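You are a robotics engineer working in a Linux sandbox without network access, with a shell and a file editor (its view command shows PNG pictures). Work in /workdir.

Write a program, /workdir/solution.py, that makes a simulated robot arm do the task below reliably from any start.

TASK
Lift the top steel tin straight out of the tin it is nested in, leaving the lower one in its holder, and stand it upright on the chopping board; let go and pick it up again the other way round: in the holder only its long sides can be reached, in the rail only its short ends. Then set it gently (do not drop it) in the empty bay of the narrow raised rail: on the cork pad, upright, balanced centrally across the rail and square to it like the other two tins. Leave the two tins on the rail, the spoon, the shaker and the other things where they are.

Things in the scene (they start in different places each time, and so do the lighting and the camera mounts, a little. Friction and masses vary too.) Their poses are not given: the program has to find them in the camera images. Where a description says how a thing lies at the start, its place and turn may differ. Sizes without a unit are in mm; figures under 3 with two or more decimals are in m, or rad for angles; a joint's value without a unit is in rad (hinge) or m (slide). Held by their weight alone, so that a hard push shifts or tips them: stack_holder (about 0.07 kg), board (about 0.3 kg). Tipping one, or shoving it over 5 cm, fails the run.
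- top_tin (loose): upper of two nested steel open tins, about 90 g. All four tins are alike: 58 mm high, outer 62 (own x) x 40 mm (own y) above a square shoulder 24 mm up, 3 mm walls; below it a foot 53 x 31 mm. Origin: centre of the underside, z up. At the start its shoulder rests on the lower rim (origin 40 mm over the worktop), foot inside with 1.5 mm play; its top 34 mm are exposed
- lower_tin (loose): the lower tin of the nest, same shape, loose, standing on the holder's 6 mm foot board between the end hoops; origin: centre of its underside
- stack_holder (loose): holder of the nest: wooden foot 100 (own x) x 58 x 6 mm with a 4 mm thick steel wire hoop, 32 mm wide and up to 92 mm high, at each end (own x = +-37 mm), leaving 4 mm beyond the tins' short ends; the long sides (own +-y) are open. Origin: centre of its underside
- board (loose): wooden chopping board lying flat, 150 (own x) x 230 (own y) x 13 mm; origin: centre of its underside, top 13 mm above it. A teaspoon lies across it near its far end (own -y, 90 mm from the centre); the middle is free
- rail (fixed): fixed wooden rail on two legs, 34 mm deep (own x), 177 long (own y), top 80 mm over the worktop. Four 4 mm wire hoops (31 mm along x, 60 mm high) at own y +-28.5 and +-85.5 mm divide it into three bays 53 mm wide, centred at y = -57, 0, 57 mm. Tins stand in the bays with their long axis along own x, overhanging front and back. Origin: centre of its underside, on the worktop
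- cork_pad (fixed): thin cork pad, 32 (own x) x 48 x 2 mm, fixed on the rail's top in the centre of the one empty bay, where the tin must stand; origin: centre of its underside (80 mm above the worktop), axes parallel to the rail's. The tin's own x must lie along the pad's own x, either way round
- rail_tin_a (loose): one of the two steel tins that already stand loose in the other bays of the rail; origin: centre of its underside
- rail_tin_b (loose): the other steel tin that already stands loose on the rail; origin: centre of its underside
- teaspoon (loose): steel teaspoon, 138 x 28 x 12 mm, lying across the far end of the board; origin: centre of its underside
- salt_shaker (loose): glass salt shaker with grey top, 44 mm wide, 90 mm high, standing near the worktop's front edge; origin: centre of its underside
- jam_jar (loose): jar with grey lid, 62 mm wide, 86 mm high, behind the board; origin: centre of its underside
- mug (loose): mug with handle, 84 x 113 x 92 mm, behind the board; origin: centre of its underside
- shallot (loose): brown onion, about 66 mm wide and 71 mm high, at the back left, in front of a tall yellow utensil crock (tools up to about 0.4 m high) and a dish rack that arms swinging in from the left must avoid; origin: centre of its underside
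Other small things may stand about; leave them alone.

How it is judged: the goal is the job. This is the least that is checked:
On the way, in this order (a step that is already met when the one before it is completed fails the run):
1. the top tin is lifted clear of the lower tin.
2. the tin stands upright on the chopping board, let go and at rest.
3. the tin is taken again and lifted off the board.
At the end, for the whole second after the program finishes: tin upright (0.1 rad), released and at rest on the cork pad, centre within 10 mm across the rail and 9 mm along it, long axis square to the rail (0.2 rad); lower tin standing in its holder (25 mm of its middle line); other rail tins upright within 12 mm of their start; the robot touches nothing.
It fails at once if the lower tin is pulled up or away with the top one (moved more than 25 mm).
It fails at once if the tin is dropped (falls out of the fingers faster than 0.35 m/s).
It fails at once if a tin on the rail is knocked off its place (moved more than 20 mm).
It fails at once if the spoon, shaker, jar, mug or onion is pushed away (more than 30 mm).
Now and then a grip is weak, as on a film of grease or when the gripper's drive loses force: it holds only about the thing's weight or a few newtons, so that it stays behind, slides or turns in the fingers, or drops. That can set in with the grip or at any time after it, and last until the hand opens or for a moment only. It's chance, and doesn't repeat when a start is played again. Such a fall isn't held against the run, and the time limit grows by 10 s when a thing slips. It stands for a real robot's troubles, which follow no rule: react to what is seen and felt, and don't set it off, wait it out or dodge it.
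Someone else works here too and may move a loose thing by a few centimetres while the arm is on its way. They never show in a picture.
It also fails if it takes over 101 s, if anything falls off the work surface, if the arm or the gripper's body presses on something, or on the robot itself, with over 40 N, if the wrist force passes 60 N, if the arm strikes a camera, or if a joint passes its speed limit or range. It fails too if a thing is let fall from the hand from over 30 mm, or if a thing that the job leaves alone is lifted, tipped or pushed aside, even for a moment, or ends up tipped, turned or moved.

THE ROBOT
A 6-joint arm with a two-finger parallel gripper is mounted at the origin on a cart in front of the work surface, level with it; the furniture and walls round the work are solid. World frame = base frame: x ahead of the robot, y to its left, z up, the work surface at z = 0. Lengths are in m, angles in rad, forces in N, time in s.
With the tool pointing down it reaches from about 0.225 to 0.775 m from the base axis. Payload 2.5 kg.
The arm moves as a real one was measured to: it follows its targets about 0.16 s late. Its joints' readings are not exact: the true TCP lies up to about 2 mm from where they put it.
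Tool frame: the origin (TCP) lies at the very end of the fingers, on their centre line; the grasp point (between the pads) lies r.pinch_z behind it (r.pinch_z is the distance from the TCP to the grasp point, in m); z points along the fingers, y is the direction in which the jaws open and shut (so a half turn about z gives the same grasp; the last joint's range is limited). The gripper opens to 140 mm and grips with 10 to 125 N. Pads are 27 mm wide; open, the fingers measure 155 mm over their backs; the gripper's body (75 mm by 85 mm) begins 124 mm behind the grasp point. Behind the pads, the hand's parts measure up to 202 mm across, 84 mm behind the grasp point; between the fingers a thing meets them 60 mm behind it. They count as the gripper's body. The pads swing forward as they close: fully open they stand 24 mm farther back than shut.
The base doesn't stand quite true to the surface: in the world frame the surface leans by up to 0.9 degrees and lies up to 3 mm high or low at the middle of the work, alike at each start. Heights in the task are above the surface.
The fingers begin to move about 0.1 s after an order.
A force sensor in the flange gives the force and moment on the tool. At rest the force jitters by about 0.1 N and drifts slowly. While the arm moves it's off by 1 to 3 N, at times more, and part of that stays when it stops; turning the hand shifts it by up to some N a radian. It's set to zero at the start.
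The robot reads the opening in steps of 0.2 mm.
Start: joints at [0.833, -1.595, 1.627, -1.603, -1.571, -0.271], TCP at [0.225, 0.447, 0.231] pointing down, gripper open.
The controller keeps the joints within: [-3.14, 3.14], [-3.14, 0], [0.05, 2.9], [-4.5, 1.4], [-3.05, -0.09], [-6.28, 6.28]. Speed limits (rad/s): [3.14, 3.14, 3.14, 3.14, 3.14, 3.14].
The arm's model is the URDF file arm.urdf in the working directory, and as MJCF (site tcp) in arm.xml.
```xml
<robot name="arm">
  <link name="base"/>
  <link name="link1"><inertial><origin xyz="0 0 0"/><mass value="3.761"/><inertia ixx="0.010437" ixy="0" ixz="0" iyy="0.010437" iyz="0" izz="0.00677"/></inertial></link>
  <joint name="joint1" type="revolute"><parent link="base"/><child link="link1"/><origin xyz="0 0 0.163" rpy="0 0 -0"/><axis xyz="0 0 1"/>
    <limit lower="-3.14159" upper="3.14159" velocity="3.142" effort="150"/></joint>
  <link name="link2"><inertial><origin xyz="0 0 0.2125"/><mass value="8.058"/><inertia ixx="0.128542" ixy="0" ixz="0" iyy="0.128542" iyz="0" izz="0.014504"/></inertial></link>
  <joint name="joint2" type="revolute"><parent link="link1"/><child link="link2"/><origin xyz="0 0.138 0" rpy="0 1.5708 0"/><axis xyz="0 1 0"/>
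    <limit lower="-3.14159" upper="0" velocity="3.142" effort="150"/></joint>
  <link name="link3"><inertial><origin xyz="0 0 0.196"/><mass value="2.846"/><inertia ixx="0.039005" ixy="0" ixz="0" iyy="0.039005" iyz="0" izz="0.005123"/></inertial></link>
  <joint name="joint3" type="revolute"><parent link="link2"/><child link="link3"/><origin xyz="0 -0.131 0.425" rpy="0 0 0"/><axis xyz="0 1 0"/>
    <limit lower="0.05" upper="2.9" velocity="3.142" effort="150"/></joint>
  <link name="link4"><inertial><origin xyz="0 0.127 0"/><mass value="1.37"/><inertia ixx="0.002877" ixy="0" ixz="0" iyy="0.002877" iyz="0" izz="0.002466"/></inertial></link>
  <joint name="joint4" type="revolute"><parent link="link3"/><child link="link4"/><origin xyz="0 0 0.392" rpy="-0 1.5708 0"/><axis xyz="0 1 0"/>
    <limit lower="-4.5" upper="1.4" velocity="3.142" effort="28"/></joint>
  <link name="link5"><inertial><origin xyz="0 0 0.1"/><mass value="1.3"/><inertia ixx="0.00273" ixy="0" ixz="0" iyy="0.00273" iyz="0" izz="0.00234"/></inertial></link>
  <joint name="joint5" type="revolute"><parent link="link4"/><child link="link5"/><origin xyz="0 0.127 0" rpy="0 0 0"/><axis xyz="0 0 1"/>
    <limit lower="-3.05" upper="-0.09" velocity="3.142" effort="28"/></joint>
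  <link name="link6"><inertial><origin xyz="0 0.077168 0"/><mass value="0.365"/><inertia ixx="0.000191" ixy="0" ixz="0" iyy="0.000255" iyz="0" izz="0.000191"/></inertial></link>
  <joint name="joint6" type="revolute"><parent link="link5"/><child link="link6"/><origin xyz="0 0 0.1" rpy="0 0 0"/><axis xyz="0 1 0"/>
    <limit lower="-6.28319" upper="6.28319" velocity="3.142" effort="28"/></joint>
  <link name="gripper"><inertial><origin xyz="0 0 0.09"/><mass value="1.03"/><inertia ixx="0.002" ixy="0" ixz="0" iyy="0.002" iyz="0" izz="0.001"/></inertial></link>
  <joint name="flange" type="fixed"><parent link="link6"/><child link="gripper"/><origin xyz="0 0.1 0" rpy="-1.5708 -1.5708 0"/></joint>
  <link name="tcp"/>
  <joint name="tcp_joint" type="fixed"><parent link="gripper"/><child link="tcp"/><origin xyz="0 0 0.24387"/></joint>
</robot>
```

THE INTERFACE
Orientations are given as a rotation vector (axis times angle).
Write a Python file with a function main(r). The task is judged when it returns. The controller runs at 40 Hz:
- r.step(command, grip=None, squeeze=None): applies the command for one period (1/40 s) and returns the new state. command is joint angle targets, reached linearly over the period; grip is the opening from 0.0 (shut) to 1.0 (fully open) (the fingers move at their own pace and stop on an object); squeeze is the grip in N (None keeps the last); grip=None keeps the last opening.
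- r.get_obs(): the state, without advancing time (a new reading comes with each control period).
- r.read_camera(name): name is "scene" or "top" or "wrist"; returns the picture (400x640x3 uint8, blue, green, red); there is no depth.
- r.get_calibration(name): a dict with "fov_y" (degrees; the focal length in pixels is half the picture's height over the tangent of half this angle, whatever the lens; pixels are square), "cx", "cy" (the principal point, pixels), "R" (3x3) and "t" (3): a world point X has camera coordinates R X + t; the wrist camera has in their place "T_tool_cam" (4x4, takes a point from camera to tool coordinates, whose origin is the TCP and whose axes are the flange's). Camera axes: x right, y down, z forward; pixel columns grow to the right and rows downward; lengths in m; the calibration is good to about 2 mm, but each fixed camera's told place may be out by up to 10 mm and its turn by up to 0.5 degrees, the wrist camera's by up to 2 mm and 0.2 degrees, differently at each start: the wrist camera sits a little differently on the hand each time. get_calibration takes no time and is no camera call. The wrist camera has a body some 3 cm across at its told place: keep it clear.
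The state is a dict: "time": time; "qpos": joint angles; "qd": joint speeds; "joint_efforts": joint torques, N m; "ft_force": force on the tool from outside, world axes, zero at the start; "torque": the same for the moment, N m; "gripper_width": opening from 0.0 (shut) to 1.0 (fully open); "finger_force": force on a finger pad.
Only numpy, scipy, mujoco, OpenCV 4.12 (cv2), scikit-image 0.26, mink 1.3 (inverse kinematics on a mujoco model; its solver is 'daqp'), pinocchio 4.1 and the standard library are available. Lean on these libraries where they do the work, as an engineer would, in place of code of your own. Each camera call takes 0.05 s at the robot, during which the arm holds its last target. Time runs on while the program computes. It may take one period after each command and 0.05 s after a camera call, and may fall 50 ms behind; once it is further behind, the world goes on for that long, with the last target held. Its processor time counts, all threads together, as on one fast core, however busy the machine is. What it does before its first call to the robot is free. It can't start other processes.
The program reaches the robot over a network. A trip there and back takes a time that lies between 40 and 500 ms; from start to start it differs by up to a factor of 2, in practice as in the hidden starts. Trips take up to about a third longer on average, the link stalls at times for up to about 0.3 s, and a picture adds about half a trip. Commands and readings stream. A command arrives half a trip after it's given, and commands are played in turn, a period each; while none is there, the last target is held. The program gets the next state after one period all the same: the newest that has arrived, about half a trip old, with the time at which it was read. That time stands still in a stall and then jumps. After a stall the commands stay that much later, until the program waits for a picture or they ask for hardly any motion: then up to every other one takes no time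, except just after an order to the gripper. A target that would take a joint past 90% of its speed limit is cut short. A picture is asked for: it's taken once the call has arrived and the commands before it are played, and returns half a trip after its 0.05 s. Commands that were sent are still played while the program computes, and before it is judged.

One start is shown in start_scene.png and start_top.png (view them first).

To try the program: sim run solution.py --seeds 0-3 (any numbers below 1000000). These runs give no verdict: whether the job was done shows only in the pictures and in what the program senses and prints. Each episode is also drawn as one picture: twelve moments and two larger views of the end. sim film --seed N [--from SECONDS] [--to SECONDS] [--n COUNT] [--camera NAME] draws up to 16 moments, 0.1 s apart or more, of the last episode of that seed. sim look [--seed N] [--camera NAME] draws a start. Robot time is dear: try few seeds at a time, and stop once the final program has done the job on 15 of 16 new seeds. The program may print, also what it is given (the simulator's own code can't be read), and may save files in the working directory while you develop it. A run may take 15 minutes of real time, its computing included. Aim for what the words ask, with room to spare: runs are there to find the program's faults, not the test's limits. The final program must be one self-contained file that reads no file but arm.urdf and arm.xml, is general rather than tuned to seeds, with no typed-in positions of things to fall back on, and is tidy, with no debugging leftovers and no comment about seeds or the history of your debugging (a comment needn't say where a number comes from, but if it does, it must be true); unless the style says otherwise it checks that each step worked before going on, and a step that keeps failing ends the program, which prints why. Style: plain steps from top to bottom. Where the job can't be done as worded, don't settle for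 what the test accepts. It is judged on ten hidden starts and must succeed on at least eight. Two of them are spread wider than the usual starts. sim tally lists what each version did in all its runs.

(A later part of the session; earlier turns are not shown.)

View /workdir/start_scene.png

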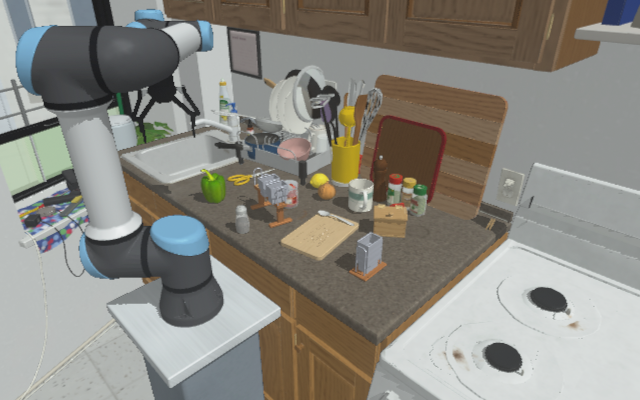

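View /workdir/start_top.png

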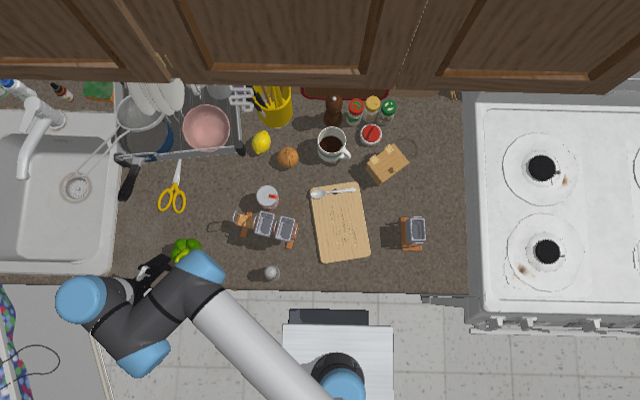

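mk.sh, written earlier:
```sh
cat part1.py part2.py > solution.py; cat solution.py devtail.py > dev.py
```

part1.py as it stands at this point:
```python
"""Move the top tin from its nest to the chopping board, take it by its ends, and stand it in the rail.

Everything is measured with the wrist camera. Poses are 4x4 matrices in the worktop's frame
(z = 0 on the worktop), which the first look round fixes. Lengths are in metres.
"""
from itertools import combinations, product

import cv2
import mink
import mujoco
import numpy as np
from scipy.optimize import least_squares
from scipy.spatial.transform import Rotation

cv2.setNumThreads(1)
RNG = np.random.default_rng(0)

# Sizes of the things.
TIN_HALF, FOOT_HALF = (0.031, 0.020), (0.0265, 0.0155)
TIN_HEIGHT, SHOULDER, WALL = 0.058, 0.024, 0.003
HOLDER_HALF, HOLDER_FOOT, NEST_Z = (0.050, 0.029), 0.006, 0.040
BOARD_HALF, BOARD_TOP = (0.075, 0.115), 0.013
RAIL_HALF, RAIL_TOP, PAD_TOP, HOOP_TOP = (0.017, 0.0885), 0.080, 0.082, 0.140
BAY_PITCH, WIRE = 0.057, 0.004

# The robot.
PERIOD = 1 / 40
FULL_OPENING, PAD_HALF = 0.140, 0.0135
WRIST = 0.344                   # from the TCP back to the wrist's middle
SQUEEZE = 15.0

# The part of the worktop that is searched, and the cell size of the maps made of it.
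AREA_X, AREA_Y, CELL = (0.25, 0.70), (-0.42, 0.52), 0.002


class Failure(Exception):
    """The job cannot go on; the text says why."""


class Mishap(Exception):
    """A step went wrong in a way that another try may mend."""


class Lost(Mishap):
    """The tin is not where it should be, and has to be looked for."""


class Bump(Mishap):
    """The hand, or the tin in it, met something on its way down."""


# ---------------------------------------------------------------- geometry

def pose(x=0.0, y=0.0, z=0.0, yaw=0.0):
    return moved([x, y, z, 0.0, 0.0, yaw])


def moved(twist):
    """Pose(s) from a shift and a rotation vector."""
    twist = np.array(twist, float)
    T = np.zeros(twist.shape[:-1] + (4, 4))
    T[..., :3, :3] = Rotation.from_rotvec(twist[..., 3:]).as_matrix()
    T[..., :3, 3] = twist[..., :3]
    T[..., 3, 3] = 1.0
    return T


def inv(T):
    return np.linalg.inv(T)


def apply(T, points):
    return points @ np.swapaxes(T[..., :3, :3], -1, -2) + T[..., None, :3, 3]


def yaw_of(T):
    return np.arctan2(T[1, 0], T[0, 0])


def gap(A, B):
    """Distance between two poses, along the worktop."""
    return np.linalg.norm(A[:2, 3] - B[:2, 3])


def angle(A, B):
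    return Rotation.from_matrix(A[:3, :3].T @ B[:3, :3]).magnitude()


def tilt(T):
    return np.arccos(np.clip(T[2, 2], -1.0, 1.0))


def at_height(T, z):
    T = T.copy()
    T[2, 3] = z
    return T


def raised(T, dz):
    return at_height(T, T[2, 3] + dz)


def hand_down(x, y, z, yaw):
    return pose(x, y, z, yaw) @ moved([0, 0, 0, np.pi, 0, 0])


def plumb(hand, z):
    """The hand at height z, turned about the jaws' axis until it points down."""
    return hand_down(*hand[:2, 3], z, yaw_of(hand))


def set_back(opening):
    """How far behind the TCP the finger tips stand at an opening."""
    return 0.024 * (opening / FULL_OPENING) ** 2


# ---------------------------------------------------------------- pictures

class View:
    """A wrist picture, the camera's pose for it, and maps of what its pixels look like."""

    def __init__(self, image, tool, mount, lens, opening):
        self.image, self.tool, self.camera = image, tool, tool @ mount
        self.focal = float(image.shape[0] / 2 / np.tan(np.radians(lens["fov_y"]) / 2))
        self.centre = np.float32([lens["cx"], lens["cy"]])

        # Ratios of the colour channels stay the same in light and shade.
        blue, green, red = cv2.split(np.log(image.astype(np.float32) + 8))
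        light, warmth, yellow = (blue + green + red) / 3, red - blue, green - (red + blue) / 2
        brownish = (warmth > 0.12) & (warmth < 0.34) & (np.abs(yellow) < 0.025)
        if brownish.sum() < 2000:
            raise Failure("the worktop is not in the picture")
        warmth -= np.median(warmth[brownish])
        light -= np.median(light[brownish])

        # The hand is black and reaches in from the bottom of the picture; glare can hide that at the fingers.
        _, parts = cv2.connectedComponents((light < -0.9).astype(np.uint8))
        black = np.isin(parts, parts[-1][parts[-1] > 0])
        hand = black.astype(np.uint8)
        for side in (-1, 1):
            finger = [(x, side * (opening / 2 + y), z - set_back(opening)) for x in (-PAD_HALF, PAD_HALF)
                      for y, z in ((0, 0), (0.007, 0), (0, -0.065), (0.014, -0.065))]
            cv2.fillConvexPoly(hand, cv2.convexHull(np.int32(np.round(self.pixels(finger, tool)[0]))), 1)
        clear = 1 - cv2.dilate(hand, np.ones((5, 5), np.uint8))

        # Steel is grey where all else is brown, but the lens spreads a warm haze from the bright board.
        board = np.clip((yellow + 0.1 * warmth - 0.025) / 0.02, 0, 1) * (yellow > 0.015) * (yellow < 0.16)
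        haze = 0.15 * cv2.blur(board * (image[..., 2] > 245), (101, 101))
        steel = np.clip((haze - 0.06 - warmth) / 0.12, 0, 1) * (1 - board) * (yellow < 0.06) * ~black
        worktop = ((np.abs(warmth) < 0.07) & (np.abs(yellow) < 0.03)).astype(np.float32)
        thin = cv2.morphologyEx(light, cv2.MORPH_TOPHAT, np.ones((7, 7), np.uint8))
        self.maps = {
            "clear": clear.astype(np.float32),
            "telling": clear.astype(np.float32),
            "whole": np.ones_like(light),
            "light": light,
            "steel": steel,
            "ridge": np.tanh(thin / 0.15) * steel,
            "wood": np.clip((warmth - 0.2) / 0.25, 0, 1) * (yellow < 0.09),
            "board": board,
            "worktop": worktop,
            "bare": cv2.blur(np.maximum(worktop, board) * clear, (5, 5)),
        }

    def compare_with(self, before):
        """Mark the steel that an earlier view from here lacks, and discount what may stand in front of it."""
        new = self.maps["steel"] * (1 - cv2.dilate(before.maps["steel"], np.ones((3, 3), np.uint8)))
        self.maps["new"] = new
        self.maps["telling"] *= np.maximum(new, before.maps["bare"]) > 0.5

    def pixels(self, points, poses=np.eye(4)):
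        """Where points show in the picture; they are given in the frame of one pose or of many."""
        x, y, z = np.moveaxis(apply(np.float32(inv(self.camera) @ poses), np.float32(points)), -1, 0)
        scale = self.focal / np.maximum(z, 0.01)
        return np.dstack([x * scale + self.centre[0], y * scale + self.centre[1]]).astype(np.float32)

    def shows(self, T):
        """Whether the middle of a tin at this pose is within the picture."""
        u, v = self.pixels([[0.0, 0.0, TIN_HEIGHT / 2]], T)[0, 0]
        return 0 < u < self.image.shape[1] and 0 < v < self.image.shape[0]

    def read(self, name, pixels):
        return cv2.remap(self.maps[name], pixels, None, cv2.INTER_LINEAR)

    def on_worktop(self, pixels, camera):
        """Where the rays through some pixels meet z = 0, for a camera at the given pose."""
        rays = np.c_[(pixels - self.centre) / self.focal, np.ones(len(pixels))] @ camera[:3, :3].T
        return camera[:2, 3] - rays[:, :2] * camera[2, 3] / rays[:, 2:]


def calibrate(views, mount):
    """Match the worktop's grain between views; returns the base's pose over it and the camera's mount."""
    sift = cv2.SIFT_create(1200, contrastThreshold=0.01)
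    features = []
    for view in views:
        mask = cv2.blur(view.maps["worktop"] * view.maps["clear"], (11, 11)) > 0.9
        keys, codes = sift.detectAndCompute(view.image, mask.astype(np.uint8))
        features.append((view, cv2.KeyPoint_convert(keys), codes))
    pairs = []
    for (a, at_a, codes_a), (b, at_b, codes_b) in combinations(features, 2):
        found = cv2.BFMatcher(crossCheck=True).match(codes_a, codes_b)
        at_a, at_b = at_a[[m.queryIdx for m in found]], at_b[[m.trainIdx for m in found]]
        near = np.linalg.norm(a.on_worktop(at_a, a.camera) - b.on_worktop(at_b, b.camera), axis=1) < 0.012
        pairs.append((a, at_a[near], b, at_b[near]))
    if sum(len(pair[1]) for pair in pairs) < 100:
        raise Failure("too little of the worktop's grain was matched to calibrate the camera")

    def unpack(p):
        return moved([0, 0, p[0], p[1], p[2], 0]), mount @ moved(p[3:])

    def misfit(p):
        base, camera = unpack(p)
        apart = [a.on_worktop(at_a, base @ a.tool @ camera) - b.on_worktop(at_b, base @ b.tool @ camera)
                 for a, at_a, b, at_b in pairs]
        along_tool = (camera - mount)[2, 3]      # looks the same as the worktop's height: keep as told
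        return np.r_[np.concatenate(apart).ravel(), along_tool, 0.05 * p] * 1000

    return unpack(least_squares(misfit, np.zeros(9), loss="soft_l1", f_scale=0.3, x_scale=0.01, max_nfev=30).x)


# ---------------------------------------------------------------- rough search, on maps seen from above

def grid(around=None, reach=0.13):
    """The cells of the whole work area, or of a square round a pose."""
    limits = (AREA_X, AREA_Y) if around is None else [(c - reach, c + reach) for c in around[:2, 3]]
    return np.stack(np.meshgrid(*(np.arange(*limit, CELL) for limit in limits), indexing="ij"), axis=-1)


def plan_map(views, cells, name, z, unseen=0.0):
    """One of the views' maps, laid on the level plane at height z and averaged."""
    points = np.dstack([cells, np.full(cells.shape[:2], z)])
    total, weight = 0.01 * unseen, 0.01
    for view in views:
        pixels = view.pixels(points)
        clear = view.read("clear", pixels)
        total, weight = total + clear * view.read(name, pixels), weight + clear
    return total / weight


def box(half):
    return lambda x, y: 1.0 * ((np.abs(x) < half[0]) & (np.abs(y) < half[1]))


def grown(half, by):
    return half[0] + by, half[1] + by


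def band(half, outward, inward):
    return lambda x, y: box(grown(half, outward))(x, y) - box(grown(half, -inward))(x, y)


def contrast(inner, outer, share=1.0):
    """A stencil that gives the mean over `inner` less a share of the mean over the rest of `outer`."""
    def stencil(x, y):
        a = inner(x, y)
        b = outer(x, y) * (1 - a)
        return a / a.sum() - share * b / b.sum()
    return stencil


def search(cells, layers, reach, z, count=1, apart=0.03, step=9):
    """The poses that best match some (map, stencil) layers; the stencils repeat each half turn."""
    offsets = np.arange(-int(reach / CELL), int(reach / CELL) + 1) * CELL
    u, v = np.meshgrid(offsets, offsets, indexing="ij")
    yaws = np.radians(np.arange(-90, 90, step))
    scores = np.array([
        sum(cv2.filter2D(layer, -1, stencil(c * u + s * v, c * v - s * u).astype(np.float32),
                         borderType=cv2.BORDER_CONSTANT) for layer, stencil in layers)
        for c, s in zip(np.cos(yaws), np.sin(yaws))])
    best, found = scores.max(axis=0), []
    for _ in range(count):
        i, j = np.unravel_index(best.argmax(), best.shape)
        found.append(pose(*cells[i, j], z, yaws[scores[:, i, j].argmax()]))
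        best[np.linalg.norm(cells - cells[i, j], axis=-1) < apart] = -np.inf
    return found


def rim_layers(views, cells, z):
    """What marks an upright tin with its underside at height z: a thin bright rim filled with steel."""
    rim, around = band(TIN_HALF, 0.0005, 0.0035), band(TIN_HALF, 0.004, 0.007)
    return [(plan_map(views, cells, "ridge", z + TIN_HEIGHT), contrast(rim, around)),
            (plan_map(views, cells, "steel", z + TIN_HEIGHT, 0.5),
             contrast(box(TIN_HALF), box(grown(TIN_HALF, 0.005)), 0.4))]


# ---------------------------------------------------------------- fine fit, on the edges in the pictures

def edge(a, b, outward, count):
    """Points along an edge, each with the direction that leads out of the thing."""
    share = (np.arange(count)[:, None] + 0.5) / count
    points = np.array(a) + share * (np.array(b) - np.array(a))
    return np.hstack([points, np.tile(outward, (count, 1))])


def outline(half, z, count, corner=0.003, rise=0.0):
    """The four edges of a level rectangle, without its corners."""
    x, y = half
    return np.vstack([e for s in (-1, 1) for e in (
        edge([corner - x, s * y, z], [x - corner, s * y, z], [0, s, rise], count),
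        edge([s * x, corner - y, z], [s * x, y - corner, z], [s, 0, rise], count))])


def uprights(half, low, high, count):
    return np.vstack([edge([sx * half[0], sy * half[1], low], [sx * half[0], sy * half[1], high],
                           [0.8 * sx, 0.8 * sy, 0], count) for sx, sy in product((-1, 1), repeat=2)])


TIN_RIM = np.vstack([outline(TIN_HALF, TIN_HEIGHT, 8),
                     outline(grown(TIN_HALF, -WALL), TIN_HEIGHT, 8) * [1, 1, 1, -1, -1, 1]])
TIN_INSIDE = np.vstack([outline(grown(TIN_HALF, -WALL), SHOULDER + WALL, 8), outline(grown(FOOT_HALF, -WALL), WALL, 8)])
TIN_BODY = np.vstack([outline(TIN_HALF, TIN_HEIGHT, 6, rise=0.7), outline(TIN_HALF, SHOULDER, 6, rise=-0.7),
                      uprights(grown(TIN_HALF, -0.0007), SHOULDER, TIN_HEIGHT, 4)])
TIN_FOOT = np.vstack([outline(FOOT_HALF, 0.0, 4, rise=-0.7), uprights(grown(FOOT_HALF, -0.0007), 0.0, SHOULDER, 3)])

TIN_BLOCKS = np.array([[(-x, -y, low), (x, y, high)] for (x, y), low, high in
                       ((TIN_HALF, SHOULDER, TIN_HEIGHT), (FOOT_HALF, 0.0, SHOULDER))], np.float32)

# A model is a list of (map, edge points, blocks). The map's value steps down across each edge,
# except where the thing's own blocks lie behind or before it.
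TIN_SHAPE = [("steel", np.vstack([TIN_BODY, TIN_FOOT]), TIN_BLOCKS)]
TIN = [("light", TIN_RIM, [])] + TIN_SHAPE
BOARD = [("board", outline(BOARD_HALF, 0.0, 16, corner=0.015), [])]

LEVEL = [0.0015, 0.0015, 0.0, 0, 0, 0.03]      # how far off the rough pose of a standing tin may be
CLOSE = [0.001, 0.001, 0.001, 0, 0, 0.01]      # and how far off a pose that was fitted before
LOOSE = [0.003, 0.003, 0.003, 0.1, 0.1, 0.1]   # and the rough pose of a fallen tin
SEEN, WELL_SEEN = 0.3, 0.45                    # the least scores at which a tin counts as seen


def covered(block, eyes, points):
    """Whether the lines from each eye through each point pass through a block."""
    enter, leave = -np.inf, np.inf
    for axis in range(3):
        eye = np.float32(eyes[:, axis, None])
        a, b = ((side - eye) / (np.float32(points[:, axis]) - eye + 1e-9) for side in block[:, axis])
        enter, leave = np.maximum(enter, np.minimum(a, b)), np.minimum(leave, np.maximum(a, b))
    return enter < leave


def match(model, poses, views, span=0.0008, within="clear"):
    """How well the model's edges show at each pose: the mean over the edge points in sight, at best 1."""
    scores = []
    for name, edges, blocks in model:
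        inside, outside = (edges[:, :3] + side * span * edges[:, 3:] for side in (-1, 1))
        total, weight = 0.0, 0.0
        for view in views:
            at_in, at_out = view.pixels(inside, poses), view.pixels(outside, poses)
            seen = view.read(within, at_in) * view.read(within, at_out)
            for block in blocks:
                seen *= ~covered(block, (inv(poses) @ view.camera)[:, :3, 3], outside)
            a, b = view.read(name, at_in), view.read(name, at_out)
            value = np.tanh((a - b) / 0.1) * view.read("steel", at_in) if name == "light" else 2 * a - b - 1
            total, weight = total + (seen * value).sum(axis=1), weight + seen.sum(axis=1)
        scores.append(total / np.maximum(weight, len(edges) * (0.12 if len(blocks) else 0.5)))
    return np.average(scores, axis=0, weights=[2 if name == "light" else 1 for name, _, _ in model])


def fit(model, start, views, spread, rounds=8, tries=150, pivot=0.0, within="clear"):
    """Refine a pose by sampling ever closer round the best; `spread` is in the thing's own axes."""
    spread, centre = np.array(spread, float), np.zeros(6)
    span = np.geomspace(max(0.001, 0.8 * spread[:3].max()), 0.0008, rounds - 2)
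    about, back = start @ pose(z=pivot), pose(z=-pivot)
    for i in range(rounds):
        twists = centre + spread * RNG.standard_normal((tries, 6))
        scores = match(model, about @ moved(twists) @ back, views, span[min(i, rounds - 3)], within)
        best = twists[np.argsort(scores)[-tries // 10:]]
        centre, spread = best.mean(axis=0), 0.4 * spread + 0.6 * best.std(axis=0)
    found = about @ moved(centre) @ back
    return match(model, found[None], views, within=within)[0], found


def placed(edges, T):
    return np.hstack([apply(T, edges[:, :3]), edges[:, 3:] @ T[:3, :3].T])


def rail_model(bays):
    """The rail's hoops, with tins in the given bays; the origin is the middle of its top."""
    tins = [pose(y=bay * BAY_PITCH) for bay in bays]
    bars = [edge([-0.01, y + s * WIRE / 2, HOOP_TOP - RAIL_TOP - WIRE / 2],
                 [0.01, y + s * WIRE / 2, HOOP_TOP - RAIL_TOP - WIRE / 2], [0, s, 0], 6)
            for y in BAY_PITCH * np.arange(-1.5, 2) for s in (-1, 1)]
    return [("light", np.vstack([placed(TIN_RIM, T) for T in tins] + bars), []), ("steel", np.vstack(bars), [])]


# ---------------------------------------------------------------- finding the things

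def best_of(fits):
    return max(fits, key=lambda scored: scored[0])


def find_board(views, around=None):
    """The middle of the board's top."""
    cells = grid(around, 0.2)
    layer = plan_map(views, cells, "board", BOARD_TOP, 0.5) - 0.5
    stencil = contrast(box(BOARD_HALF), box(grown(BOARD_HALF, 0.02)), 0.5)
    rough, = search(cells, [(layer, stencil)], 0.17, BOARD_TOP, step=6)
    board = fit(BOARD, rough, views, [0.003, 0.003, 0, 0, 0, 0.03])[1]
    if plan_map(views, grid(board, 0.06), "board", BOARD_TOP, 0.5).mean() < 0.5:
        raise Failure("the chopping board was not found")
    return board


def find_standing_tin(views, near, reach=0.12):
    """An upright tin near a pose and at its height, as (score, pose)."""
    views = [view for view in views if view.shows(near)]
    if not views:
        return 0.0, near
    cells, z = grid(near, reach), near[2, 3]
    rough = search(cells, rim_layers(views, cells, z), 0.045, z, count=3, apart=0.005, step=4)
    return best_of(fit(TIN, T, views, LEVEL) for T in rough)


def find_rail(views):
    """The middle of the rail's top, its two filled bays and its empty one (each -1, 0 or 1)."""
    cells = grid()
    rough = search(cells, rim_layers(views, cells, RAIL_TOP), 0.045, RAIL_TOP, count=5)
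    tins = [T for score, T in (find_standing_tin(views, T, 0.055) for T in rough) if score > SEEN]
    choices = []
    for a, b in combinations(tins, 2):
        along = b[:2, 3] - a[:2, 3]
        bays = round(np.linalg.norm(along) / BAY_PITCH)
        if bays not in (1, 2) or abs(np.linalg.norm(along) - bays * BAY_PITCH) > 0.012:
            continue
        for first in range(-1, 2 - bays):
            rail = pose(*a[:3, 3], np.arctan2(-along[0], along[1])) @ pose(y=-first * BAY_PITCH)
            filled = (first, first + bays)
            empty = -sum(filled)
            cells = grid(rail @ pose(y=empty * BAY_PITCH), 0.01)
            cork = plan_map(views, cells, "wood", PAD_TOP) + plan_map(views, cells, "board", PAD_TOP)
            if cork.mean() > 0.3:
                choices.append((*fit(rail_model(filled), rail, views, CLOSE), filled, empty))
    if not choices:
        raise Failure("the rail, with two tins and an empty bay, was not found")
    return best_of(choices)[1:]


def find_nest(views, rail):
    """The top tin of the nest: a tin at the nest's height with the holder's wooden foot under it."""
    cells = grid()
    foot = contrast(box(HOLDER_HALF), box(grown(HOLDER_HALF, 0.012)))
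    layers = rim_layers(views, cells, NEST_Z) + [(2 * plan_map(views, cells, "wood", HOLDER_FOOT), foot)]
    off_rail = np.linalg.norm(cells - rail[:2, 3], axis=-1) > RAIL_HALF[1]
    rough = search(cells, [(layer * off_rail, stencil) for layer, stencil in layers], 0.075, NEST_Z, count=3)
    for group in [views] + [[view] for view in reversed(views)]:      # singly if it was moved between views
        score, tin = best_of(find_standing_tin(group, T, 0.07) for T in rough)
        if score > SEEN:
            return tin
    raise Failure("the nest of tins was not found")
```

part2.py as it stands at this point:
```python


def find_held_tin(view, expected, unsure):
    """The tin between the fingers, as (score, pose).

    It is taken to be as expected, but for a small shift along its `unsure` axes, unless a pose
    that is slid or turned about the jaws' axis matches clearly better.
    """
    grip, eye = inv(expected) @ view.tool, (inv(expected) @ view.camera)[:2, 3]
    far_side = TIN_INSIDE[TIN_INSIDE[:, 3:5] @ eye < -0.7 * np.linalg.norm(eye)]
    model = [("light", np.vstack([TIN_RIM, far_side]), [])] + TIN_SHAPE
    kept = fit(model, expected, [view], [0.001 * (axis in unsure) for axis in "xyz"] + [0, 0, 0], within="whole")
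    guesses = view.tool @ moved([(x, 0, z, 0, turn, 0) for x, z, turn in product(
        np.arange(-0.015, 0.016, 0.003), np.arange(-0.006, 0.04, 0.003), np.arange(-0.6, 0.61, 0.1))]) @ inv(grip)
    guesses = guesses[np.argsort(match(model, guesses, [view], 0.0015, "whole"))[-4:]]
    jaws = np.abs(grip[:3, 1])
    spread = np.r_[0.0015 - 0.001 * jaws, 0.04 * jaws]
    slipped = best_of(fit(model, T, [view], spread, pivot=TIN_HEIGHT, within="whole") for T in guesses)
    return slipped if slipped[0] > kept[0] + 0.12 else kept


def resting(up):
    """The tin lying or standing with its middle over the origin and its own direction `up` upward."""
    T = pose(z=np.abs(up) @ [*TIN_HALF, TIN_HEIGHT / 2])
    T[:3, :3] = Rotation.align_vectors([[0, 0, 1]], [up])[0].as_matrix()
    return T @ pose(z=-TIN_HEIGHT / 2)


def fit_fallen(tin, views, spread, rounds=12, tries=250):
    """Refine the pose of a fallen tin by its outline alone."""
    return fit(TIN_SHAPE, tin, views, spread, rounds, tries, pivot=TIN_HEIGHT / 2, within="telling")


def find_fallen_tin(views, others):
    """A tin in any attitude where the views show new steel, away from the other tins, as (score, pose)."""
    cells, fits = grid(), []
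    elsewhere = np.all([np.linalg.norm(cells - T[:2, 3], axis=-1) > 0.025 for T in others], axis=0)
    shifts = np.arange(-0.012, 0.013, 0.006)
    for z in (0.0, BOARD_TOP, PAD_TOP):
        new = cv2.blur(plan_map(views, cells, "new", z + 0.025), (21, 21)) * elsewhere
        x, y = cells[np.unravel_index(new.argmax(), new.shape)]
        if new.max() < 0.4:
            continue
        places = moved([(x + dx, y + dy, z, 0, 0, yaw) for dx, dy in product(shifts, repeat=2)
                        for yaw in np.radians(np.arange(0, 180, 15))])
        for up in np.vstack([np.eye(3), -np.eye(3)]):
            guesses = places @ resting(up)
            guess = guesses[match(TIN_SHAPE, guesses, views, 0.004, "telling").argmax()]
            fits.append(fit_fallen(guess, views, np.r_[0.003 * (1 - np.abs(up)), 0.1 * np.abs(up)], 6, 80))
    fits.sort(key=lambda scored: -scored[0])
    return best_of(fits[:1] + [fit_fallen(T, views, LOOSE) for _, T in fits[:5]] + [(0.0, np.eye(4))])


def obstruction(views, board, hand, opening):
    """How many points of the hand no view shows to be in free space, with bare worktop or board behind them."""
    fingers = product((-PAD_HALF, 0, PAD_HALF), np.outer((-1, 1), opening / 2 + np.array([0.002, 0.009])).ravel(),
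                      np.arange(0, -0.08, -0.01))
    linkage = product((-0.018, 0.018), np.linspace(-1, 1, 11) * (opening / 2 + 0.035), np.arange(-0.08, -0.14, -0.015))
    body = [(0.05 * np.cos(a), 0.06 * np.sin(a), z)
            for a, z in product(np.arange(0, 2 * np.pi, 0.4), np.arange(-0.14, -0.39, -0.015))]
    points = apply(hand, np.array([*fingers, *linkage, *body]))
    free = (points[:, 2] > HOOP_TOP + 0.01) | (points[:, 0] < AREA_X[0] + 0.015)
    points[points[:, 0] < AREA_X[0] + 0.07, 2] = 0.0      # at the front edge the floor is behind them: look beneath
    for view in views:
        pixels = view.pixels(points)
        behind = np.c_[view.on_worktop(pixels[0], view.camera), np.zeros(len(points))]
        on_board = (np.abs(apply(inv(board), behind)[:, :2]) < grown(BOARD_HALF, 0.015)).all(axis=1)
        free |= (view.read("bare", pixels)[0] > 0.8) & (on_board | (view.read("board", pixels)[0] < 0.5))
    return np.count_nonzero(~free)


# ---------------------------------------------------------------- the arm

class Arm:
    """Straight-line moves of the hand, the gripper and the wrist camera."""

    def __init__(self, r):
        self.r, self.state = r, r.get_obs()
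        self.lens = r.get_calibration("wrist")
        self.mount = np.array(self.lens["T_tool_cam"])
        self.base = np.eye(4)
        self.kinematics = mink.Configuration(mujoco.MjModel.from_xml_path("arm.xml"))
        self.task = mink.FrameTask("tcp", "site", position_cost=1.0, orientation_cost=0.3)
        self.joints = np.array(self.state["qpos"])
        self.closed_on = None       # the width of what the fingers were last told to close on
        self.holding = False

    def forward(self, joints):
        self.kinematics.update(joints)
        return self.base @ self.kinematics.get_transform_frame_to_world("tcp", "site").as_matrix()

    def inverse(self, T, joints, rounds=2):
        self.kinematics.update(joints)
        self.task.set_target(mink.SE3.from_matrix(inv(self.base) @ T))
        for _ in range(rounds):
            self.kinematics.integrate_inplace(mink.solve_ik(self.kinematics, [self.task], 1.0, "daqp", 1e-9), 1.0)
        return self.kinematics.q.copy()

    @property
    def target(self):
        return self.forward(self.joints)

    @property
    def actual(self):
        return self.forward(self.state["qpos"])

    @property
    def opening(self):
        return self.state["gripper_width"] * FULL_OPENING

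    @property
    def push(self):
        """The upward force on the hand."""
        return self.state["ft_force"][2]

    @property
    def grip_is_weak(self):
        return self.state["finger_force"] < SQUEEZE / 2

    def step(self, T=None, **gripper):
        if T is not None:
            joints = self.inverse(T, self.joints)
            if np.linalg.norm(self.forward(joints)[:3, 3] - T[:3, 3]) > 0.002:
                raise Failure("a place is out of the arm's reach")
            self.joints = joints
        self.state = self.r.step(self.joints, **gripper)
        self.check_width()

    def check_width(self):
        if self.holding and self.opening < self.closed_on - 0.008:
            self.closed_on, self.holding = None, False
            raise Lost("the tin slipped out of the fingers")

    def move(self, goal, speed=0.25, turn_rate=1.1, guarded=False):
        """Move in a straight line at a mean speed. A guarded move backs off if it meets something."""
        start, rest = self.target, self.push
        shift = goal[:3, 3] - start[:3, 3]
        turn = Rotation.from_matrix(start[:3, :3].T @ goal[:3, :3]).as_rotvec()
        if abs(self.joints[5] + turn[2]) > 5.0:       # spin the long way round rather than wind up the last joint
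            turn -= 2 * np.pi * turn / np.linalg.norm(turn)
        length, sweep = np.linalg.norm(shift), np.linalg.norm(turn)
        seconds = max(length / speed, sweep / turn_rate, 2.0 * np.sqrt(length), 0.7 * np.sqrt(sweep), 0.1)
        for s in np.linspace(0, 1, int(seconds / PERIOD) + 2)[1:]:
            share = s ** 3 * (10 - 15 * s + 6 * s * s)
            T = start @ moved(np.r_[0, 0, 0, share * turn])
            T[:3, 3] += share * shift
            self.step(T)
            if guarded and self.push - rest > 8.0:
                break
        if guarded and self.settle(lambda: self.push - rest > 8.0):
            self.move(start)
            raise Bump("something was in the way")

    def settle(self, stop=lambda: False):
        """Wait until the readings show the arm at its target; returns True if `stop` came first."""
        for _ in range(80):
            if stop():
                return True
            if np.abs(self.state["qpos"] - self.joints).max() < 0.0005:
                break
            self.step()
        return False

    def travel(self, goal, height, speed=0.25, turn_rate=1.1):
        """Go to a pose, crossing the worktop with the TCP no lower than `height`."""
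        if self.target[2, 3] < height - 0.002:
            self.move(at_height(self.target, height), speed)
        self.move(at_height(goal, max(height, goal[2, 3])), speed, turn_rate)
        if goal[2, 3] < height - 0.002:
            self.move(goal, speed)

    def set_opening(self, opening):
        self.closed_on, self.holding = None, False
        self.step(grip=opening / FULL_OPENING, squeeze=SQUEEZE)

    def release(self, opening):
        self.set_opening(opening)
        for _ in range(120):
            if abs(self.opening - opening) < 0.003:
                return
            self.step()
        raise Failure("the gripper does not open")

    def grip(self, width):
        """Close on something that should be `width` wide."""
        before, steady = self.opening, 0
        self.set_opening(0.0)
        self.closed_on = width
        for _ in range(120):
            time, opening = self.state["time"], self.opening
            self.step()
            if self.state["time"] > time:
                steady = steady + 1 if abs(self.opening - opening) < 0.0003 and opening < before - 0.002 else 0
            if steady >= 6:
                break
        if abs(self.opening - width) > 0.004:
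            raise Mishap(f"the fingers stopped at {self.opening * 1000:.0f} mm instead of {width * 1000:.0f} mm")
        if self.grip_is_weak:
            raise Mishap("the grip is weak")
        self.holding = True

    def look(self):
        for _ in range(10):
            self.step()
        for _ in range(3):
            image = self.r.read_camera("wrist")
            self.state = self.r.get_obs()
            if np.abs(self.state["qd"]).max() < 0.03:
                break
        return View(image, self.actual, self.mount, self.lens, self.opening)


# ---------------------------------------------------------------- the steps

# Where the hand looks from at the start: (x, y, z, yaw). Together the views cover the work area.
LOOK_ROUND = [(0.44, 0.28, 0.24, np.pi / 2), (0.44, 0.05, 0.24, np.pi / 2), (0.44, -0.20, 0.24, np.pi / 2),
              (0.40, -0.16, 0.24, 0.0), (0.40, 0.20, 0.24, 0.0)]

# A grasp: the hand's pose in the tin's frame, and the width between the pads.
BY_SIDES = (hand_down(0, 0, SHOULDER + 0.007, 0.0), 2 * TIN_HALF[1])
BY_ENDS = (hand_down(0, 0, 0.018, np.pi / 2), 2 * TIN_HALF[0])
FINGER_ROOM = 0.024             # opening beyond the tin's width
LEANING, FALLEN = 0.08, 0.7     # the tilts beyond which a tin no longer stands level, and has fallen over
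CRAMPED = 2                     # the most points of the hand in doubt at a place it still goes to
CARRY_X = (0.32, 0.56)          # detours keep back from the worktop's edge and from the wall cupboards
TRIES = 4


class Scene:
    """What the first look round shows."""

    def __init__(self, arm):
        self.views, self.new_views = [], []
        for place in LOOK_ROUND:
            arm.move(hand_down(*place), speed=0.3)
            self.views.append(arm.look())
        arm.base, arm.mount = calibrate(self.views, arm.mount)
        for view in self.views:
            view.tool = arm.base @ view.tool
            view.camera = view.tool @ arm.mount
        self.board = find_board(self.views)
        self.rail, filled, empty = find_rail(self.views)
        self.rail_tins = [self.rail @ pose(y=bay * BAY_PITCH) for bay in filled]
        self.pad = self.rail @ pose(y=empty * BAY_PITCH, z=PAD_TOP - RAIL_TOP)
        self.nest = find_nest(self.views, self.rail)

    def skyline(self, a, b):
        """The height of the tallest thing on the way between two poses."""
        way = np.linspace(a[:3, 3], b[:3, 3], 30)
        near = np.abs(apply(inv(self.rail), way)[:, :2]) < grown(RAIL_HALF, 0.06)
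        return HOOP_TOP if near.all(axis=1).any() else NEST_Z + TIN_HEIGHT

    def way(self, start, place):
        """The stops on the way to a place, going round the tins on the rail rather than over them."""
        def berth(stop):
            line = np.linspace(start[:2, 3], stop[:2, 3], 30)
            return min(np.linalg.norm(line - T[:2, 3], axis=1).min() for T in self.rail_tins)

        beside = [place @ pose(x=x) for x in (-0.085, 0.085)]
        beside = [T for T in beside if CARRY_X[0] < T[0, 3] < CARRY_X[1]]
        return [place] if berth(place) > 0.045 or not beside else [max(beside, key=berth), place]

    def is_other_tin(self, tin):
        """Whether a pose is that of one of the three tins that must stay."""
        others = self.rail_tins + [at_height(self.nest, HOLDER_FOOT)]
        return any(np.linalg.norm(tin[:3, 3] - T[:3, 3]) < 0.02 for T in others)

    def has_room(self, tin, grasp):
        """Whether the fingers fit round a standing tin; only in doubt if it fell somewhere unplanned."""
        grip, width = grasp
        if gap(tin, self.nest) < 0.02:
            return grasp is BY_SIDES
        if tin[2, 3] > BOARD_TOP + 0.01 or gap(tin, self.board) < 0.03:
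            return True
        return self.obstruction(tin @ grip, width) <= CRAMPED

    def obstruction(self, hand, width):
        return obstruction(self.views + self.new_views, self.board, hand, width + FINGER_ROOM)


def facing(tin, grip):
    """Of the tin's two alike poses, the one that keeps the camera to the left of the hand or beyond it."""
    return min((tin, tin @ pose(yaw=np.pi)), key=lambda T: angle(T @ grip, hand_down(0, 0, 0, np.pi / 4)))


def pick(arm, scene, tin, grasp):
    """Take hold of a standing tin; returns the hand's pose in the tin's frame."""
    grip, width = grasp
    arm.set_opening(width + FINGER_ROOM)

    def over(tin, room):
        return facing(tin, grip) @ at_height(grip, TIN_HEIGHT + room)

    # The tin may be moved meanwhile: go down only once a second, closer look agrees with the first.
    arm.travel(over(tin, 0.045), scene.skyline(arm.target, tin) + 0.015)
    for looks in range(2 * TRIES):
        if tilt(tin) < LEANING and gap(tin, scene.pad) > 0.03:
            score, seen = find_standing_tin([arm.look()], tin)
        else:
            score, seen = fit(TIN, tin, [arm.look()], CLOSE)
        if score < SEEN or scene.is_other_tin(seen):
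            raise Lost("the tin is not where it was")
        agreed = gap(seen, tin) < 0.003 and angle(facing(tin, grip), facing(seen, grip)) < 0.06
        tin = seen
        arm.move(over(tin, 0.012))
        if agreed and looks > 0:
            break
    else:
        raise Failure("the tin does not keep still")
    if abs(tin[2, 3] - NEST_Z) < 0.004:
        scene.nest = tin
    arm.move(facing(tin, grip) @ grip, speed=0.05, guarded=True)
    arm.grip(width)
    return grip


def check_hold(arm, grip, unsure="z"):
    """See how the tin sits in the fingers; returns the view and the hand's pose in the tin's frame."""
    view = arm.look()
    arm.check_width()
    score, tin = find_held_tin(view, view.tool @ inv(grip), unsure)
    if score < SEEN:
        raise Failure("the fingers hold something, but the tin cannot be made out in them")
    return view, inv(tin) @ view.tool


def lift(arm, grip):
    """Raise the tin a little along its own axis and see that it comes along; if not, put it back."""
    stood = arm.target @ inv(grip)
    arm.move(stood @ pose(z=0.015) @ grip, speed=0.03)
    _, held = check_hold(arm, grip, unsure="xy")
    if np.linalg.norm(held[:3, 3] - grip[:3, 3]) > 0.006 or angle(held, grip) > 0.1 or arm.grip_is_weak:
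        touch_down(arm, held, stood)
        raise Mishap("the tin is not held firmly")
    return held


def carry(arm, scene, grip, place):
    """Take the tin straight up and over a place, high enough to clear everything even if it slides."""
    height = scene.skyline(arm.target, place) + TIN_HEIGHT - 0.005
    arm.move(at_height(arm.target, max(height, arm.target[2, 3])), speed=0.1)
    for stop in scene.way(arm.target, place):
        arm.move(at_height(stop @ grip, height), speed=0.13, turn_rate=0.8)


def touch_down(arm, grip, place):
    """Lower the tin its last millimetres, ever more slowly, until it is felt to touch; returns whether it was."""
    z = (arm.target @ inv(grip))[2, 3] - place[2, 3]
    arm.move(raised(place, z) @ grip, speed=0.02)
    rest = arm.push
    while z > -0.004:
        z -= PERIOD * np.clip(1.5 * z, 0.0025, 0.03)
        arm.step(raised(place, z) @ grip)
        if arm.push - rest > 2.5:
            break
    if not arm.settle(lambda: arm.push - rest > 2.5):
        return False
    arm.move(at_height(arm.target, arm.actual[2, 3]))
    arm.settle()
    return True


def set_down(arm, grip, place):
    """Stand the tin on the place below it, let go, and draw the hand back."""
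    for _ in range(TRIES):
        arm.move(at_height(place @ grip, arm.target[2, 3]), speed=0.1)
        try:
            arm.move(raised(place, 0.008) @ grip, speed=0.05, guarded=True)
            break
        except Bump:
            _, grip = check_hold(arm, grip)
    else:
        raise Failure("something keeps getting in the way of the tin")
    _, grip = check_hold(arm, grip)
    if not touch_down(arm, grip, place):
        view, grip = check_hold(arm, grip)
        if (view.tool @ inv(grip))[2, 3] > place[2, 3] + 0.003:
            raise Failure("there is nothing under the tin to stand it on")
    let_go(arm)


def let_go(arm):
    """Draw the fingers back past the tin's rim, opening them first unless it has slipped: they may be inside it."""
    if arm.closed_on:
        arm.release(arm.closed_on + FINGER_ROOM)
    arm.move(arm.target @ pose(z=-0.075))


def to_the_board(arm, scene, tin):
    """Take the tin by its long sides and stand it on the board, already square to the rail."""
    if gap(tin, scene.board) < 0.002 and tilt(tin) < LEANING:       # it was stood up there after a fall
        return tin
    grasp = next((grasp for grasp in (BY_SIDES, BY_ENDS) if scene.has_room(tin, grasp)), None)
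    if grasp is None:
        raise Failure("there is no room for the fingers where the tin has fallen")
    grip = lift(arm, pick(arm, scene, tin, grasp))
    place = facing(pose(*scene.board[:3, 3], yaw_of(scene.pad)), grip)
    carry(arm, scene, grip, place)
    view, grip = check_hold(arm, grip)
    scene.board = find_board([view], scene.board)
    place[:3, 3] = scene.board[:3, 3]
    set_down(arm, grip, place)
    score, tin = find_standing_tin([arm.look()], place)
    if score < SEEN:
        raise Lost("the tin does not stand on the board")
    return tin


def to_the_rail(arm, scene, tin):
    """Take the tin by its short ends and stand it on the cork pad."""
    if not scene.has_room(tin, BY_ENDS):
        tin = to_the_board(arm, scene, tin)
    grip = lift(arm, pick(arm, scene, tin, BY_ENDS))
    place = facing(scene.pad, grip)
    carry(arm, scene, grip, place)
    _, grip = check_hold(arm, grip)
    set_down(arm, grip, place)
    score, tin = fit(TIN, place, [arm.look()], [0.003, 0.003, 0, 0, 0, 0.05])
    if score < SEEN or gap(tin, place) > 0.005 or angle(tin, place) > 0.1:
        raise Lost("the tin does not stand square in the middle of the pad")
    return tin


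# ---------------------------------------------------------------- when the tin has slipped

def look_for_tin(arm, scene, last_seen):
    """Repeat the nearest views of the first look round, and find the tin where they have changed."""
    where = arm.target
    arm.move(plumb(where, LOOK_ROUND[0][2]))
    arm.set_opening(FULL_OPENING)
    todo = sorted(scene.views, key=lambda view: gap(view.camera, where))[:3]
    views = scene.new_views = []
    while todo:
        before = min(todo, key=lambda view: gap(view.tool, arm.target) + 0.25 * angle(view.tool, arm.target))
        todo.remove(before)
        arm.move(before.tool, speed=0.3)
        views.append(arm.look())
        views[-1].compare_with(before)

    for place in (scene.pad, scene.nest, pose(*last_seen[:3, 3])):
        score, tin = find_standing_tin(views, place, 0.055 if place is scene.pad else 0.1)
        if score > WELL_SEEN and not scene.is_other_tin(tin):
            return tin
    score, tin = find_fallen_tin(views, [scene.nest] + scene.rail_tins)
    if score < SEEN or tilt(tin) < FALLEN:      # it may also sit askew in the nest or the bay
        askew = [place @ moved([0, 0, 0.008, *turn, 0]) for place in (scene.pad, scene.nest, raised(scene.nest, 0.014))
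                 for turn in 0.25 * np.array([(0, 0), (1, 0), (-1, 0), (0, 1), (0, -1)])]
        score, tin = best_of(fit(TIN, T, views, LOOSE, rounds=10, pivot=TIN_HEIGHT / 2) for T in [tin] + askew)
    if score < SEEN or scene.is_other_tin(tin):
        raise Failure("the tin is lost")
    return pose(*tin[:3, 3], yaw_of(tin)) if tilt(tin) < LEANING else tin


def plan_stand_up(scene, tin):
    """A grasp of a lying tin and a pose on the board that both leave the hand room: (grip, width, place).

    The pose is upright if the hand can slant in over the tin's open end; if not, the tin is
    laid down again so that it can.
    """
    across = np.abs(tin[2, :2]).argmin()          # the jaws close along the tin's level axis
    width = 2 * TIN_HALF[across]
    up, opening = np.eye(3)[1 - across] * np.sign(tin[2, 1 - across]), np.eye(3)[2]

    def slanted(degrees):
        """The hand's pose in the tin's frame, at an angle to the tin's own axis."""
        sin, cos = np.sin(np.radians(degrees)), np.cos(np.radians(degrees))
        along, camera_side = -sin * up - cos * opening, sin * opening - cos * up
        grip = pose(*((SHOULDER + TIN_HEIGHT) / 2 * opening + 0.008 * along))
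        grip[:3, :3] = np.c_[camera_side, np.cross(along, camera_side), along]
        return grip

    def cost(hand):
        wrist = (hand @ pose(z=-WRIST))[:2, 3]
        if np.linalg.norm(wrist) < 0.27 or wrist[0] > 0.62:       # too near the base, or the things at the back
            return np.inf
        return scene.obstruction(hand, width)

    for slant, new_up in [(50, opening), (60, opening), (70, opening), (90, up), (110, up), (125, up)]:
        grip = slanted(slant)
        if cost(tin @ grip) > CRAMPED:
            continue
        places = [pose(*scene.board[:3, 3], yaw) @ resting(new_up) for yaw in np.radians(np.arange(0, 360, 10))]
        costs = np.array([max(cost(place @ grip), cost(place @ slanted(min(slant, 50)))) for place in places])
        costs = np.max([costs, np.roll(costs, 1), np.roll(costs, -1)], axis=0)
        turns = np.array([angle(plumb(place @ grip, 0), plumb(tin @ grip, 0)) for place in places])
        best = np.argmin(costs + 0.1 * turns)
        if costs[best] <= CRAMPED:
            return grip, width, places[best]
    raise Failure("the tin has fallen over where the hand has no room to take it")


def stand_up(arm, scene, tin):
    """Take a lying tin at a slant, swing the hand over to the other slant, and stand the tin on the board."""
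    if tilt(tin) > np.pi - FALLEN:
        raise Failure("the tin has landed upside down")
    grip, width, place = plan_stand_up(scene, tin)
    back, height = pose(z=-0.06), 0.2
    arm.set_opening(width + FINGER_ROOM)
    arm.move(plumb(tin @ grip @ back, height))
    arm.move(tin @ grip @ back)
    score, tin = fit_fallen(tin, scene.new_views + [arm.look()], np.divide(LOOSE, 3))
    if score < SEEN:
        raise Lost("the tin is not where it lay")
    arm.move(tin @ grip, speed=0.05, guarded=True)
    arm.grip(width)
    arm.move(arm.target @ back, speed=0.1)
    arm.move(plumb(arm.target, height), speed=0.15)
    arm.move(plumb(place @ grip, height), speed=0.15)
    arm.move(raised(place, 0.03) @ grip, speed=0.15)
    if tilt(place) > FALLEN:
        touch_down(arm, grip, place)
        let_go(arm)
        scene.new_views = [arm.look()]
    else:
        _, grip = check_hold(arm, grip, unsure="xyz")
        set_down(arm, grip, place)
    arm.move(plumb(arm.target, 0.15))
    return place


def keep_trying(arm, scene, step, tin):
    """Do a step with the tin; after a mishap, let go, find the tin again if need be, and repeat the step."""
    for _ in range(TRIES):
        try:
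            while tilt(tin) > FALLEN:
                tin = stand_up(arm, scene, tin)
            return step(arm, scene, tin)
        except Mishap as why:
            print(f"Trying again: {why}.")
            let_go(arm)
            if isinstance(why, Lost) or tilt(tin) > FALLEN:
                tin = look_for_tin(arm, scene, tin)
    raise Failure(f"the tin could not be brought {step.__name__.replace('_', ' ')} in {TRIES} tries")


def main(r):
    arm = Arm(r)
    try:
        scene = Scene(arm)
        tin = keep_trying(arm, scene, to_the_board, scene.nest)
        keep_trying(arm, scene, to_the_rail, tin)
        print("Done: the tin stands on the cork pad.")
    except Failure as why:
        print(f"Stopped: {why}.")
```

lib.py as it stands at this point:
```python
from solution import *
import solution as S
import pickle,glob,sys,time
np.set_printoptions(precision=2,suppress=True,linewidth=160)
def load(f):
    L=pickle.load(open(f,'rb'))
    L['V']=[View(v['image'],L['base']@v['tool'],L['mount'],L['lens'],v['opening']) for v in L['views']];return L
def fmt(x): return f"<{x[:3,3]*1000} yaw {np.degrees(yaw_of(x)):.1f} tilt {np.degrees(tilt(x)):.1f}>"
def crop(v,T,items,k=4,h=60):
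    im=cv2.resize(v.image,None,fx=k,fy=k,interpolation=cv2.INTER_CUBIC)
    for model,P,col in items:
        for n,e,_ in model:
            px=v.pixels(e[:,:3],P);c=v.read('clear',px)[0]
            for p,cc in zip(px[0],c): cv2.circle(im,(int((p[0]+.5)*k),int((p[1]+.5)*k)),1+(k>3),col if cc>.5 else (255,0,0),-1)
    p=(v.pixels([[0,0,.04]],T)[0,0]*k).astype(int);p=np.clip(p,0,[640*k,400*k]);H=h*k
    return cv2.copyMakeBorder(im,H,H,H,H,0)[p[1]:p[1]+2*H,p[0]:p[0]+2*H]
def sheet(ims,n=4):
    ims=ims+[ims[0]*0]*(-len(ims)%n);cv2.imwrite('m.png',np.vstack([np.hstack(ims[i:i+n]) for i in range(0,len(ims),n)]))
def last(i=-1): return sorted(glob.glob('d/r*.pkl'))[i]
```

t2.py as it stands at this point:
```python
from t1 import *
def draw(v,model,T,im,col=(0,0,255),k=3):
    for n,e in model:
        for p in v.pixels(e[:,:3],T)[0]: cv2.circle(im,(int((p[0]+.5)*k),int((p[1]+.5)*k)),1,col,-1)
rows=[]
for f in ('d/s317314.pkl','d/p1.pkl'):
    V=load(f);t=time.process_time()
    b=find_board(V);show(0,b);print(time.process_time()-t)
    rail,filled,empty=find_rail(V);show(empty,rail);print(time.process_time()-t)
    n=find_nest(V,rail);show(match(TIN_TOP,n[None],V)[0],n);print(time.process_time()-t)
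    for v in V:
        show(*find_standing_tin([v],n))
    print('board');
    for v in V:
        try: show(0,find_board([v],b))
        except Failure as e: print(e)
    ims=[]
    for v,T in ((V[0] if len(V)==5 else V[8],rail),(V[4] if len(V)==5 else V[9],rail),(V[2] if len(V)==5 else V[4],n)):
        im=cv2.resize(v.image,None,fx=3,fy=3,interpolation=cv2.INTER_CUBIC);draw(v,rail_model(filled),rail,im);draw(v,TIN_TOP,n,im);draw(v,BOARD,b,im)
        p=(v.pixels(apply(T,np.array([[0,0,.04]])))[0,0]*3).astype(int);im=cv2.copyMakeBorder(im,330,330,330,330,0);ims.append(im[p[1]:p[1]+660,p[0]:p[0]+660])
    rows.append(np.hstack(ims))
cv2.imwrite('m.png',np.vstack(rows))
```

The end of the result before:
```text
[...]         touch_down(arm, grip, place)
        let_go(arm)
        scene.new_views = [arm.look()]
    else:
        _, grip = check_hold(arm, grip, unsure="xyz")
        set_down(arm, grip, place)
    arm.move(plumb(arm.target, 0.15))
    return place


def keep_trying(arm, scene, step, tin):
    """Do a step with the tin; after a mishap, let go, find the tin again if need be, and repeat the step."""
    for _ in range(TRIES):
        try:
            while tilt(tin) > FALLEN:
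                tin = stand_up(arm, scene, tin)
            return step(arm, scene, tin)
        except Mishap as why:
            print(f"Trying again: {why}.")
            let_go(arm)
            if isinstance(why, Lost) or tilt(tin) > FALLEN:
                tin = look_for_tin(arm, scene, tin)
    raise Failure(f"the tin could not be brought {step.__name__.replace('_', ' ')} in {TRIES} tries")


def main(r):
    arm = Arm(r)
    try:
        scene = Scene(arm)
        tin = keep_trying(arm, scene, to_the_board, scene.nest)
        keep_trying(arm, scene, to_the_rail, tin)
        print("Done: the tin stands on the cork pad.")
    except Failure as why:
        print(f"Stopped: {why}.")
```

```bash
cd /workdir; python - <<'E'
s=open('part1.py').read()
s=s.replace("def __init__(self, image, tool, mount, lens, opening):","def __init__(self, image, tool, mount, lens, opening, tint=None):")
s=s.replace('''        brownish = (warmth > 0.12) & (warmth < 0.34) & (np.abs(yellow) < 0.025)
        if brownish.sum() < 2000:
            raise Failure("the worktop is not in the picture")
        warmth -= np.median(warmth[brownish])
        light -= np.median(light[brownish])
''','''        if tint is None:        # the worktop's colour in this light: in a wide view most of the work area is bare
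            area = self.pixels(np.insert(grid()[::4, ::4], 2, 0.0, axis=2))
            colours = cv2.remap(np.dstack([light, warmth, yellow]), area, None, cv2.INTER_NEAREST).reshape(-1, 3)
            tint = np.median(colours[colours[:, 0] > 4.0, 1:], axis=0)
        self.tint = tint
        brownish = (np.abs(warmth - tint[0]) < 0.09) & (np.abs(yellow - tint[1]) < 0.025)
        if brownish.sum() < 2000:
            raise Failure("the worktop is not in the picture")
        light, warmth, yellow = (plane - np.median(plane[brownish]) for plane in (light, warmth, yellow))
''')
s=s.replace('BOARD_TOP, 0.5).mean() < 0.5:','BOARD_TOP, 0.5).mean() < 0.3:')
s=s.replace('''        self.maps = {
            "clear": clear.astype(np.float32),
            "telling": clear.astype(np.float32),
            "whole": np.ones_like(light),
''','''        self.maps = {
            "whole": np.ones_like(light),
            "clear": clear.astype(np.float32),        # not hidden by the hand
            "telling": clear.astype(np.float32),      # nor, after compare_with, by other things
''')
open('part1.py','w').write(s)
s=open('part2.py').read()
s=s.replace('''        return View(image, self.actual, self.mount, self.lens, self.opening)
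''','''        view = View(image, self.actual, self.mount, self.lens, self.opening, self.tint)
        self.tint = view.tint
        return view
''').replace("        self.base = np.eye(4)\n","        self.base, self.tint = np.eye(4), None\n")
open('part2.py','w').write(s)
s=open('lib.py').read()
s=s.replace("""L['V']=[View(v['image'],L['base']@v['tool'],L['mount'],L['lens'],v['opening']) for v in L['views']];return L""","""L['V']=[];tint=None
    for v in L['views']: L['V'].append(View(fx(v['image']),L['base']@v['tool'],L['mount'],L['lens'],v['opening'],tint));tint=L['V'][0].tint
    return L""").replace("def load(f):","def load(f,fx=lambda x:x):")
open('lib.py','w').write(s)
E
sh mk.sh; cat > stress.py <<'E'
from lib import *
from multiprocessing import Pool
rng=np.random.default_rng(1)
def mk(g,n=0,bl=0): return lambda im:np.clip((cv2.GaussianBlur(im,(0,0),bl) if bl else im)*np.array(g)+rng.normal(0,n+1e-9,im.shape),0,255).astype(np.uint8)
FX=dict(plain=mk(1),warm=mk([.9,1,1.08]),cold=mk([1.07,1,.92]),green=mk([1,1.03,1]),dark=mk(.65,2),bright=mk(1.15),noisy=mk(1,3,.7))
def job(a):
    f,name,drop=a;out=f'{f[-10:]} {name} {drop}: '
    try:
        L=load(f,FX[name]);V=[v for i,v in enumerate(L['V'][:5]) if i!=drop];ev={n:o for t,n,k,a,o in L['ev'][::-1]}
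        base,m=calibrate(V,L['mount'])
        b=find_board(V);rail,fl,e=find_rail(V);n=find_nest(V,rail);r0,_,e0=ev['find_rail']
        err=[abs(base[2,3]+base[2,0]*.45)*1e3,gap(b,ev['find_board'])*1e3,gap(rail@pose(y=e*.057),r0@pose(y=e0*.057))*1e3,gap(n,ev['find_nest'])*1e3];sc=[];hs=[];de=[];dh=[]
        if drop is None:
          for t,nm,k,a,o in L['ev']:
            if nm=='find_standing_tin' and k>5: s,T=find_standing_tin([L['V'][k-1]],a[0]@pose(.02,-.02));sc.append(s);de.append(gap(T,o[1])*1e3)
            if nm=='find_held_tin': s,T=find_held_tin(L['V'][k-1],o[1],'z');hs.append(s);dh.append(np.linalg.norm(T[:3,3]-o[1][:3,3])*1e3)
            if nm=='find_board' and k>5: err.append(gap(find_board([L['V'][k-1]],a[0]@pose(.03,.02)),o)*1e3)
          err+=[max(de),max(dh)]
        return name if drop is None else 'drop',err,(min(sc),min(hs)) if sc else (1,1),out
    except Exception as e: return name,None,None,out+repr(e)
F=sorted(glob.glob('d/r0729*.pkl')+glob.glob('d/r0732*.pkl')+glob.glob('d/r0733*.pkl'))
R=Pool(4).map(job,[(f,n,None) for f in F for n in FX]+[(f,'plain',d) for f in F for d in (0,2,3,4)])
for n in list(FX)+['drop']:
    r=[x for x in R if x[0]==n and x[1]];print(n,len(r),np.max([x[1] for x in r],0),np.min([x[2] for x in r],0))
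for x in R:
    if not x[1] or max(x[1])>5: print(x[3],np.array(x[1] or []))
E
OMP_NUM_THREADS=1 OPENBLAS_NUM_THREADS=1 python stress.py
```

```text
plain 10 [0.05 1.54 0.09 0.22 0.59 0.11 1.78] [0.43 0.63]
warm 10 [0.07 1.62 0.09 0.15 0.45 0.4  1.79] [0.48 0.63]
cold 10 [0.06 1.51 0.1  0.27 0.54 0.69 1.77] [0.38 0.64]
green 10 [0.03 1.48 0.05 0.3  0.61 0.45 1.77] [0.43 0.63]
Traceback (most recent call last):
  File "/workdir/stress.py", line 24, in <module>
    r=[x for x in R if x[0]==n and x[1]];print(n,len(r),np.max([x[1] for x in r],0),np.min([x[2] for x in r],0))
                                                        ~~~~~~^^^^^^^^^^^^^^^^^^^^^
ValueError: zero-size array to reduction operation maximum which has no identity
```

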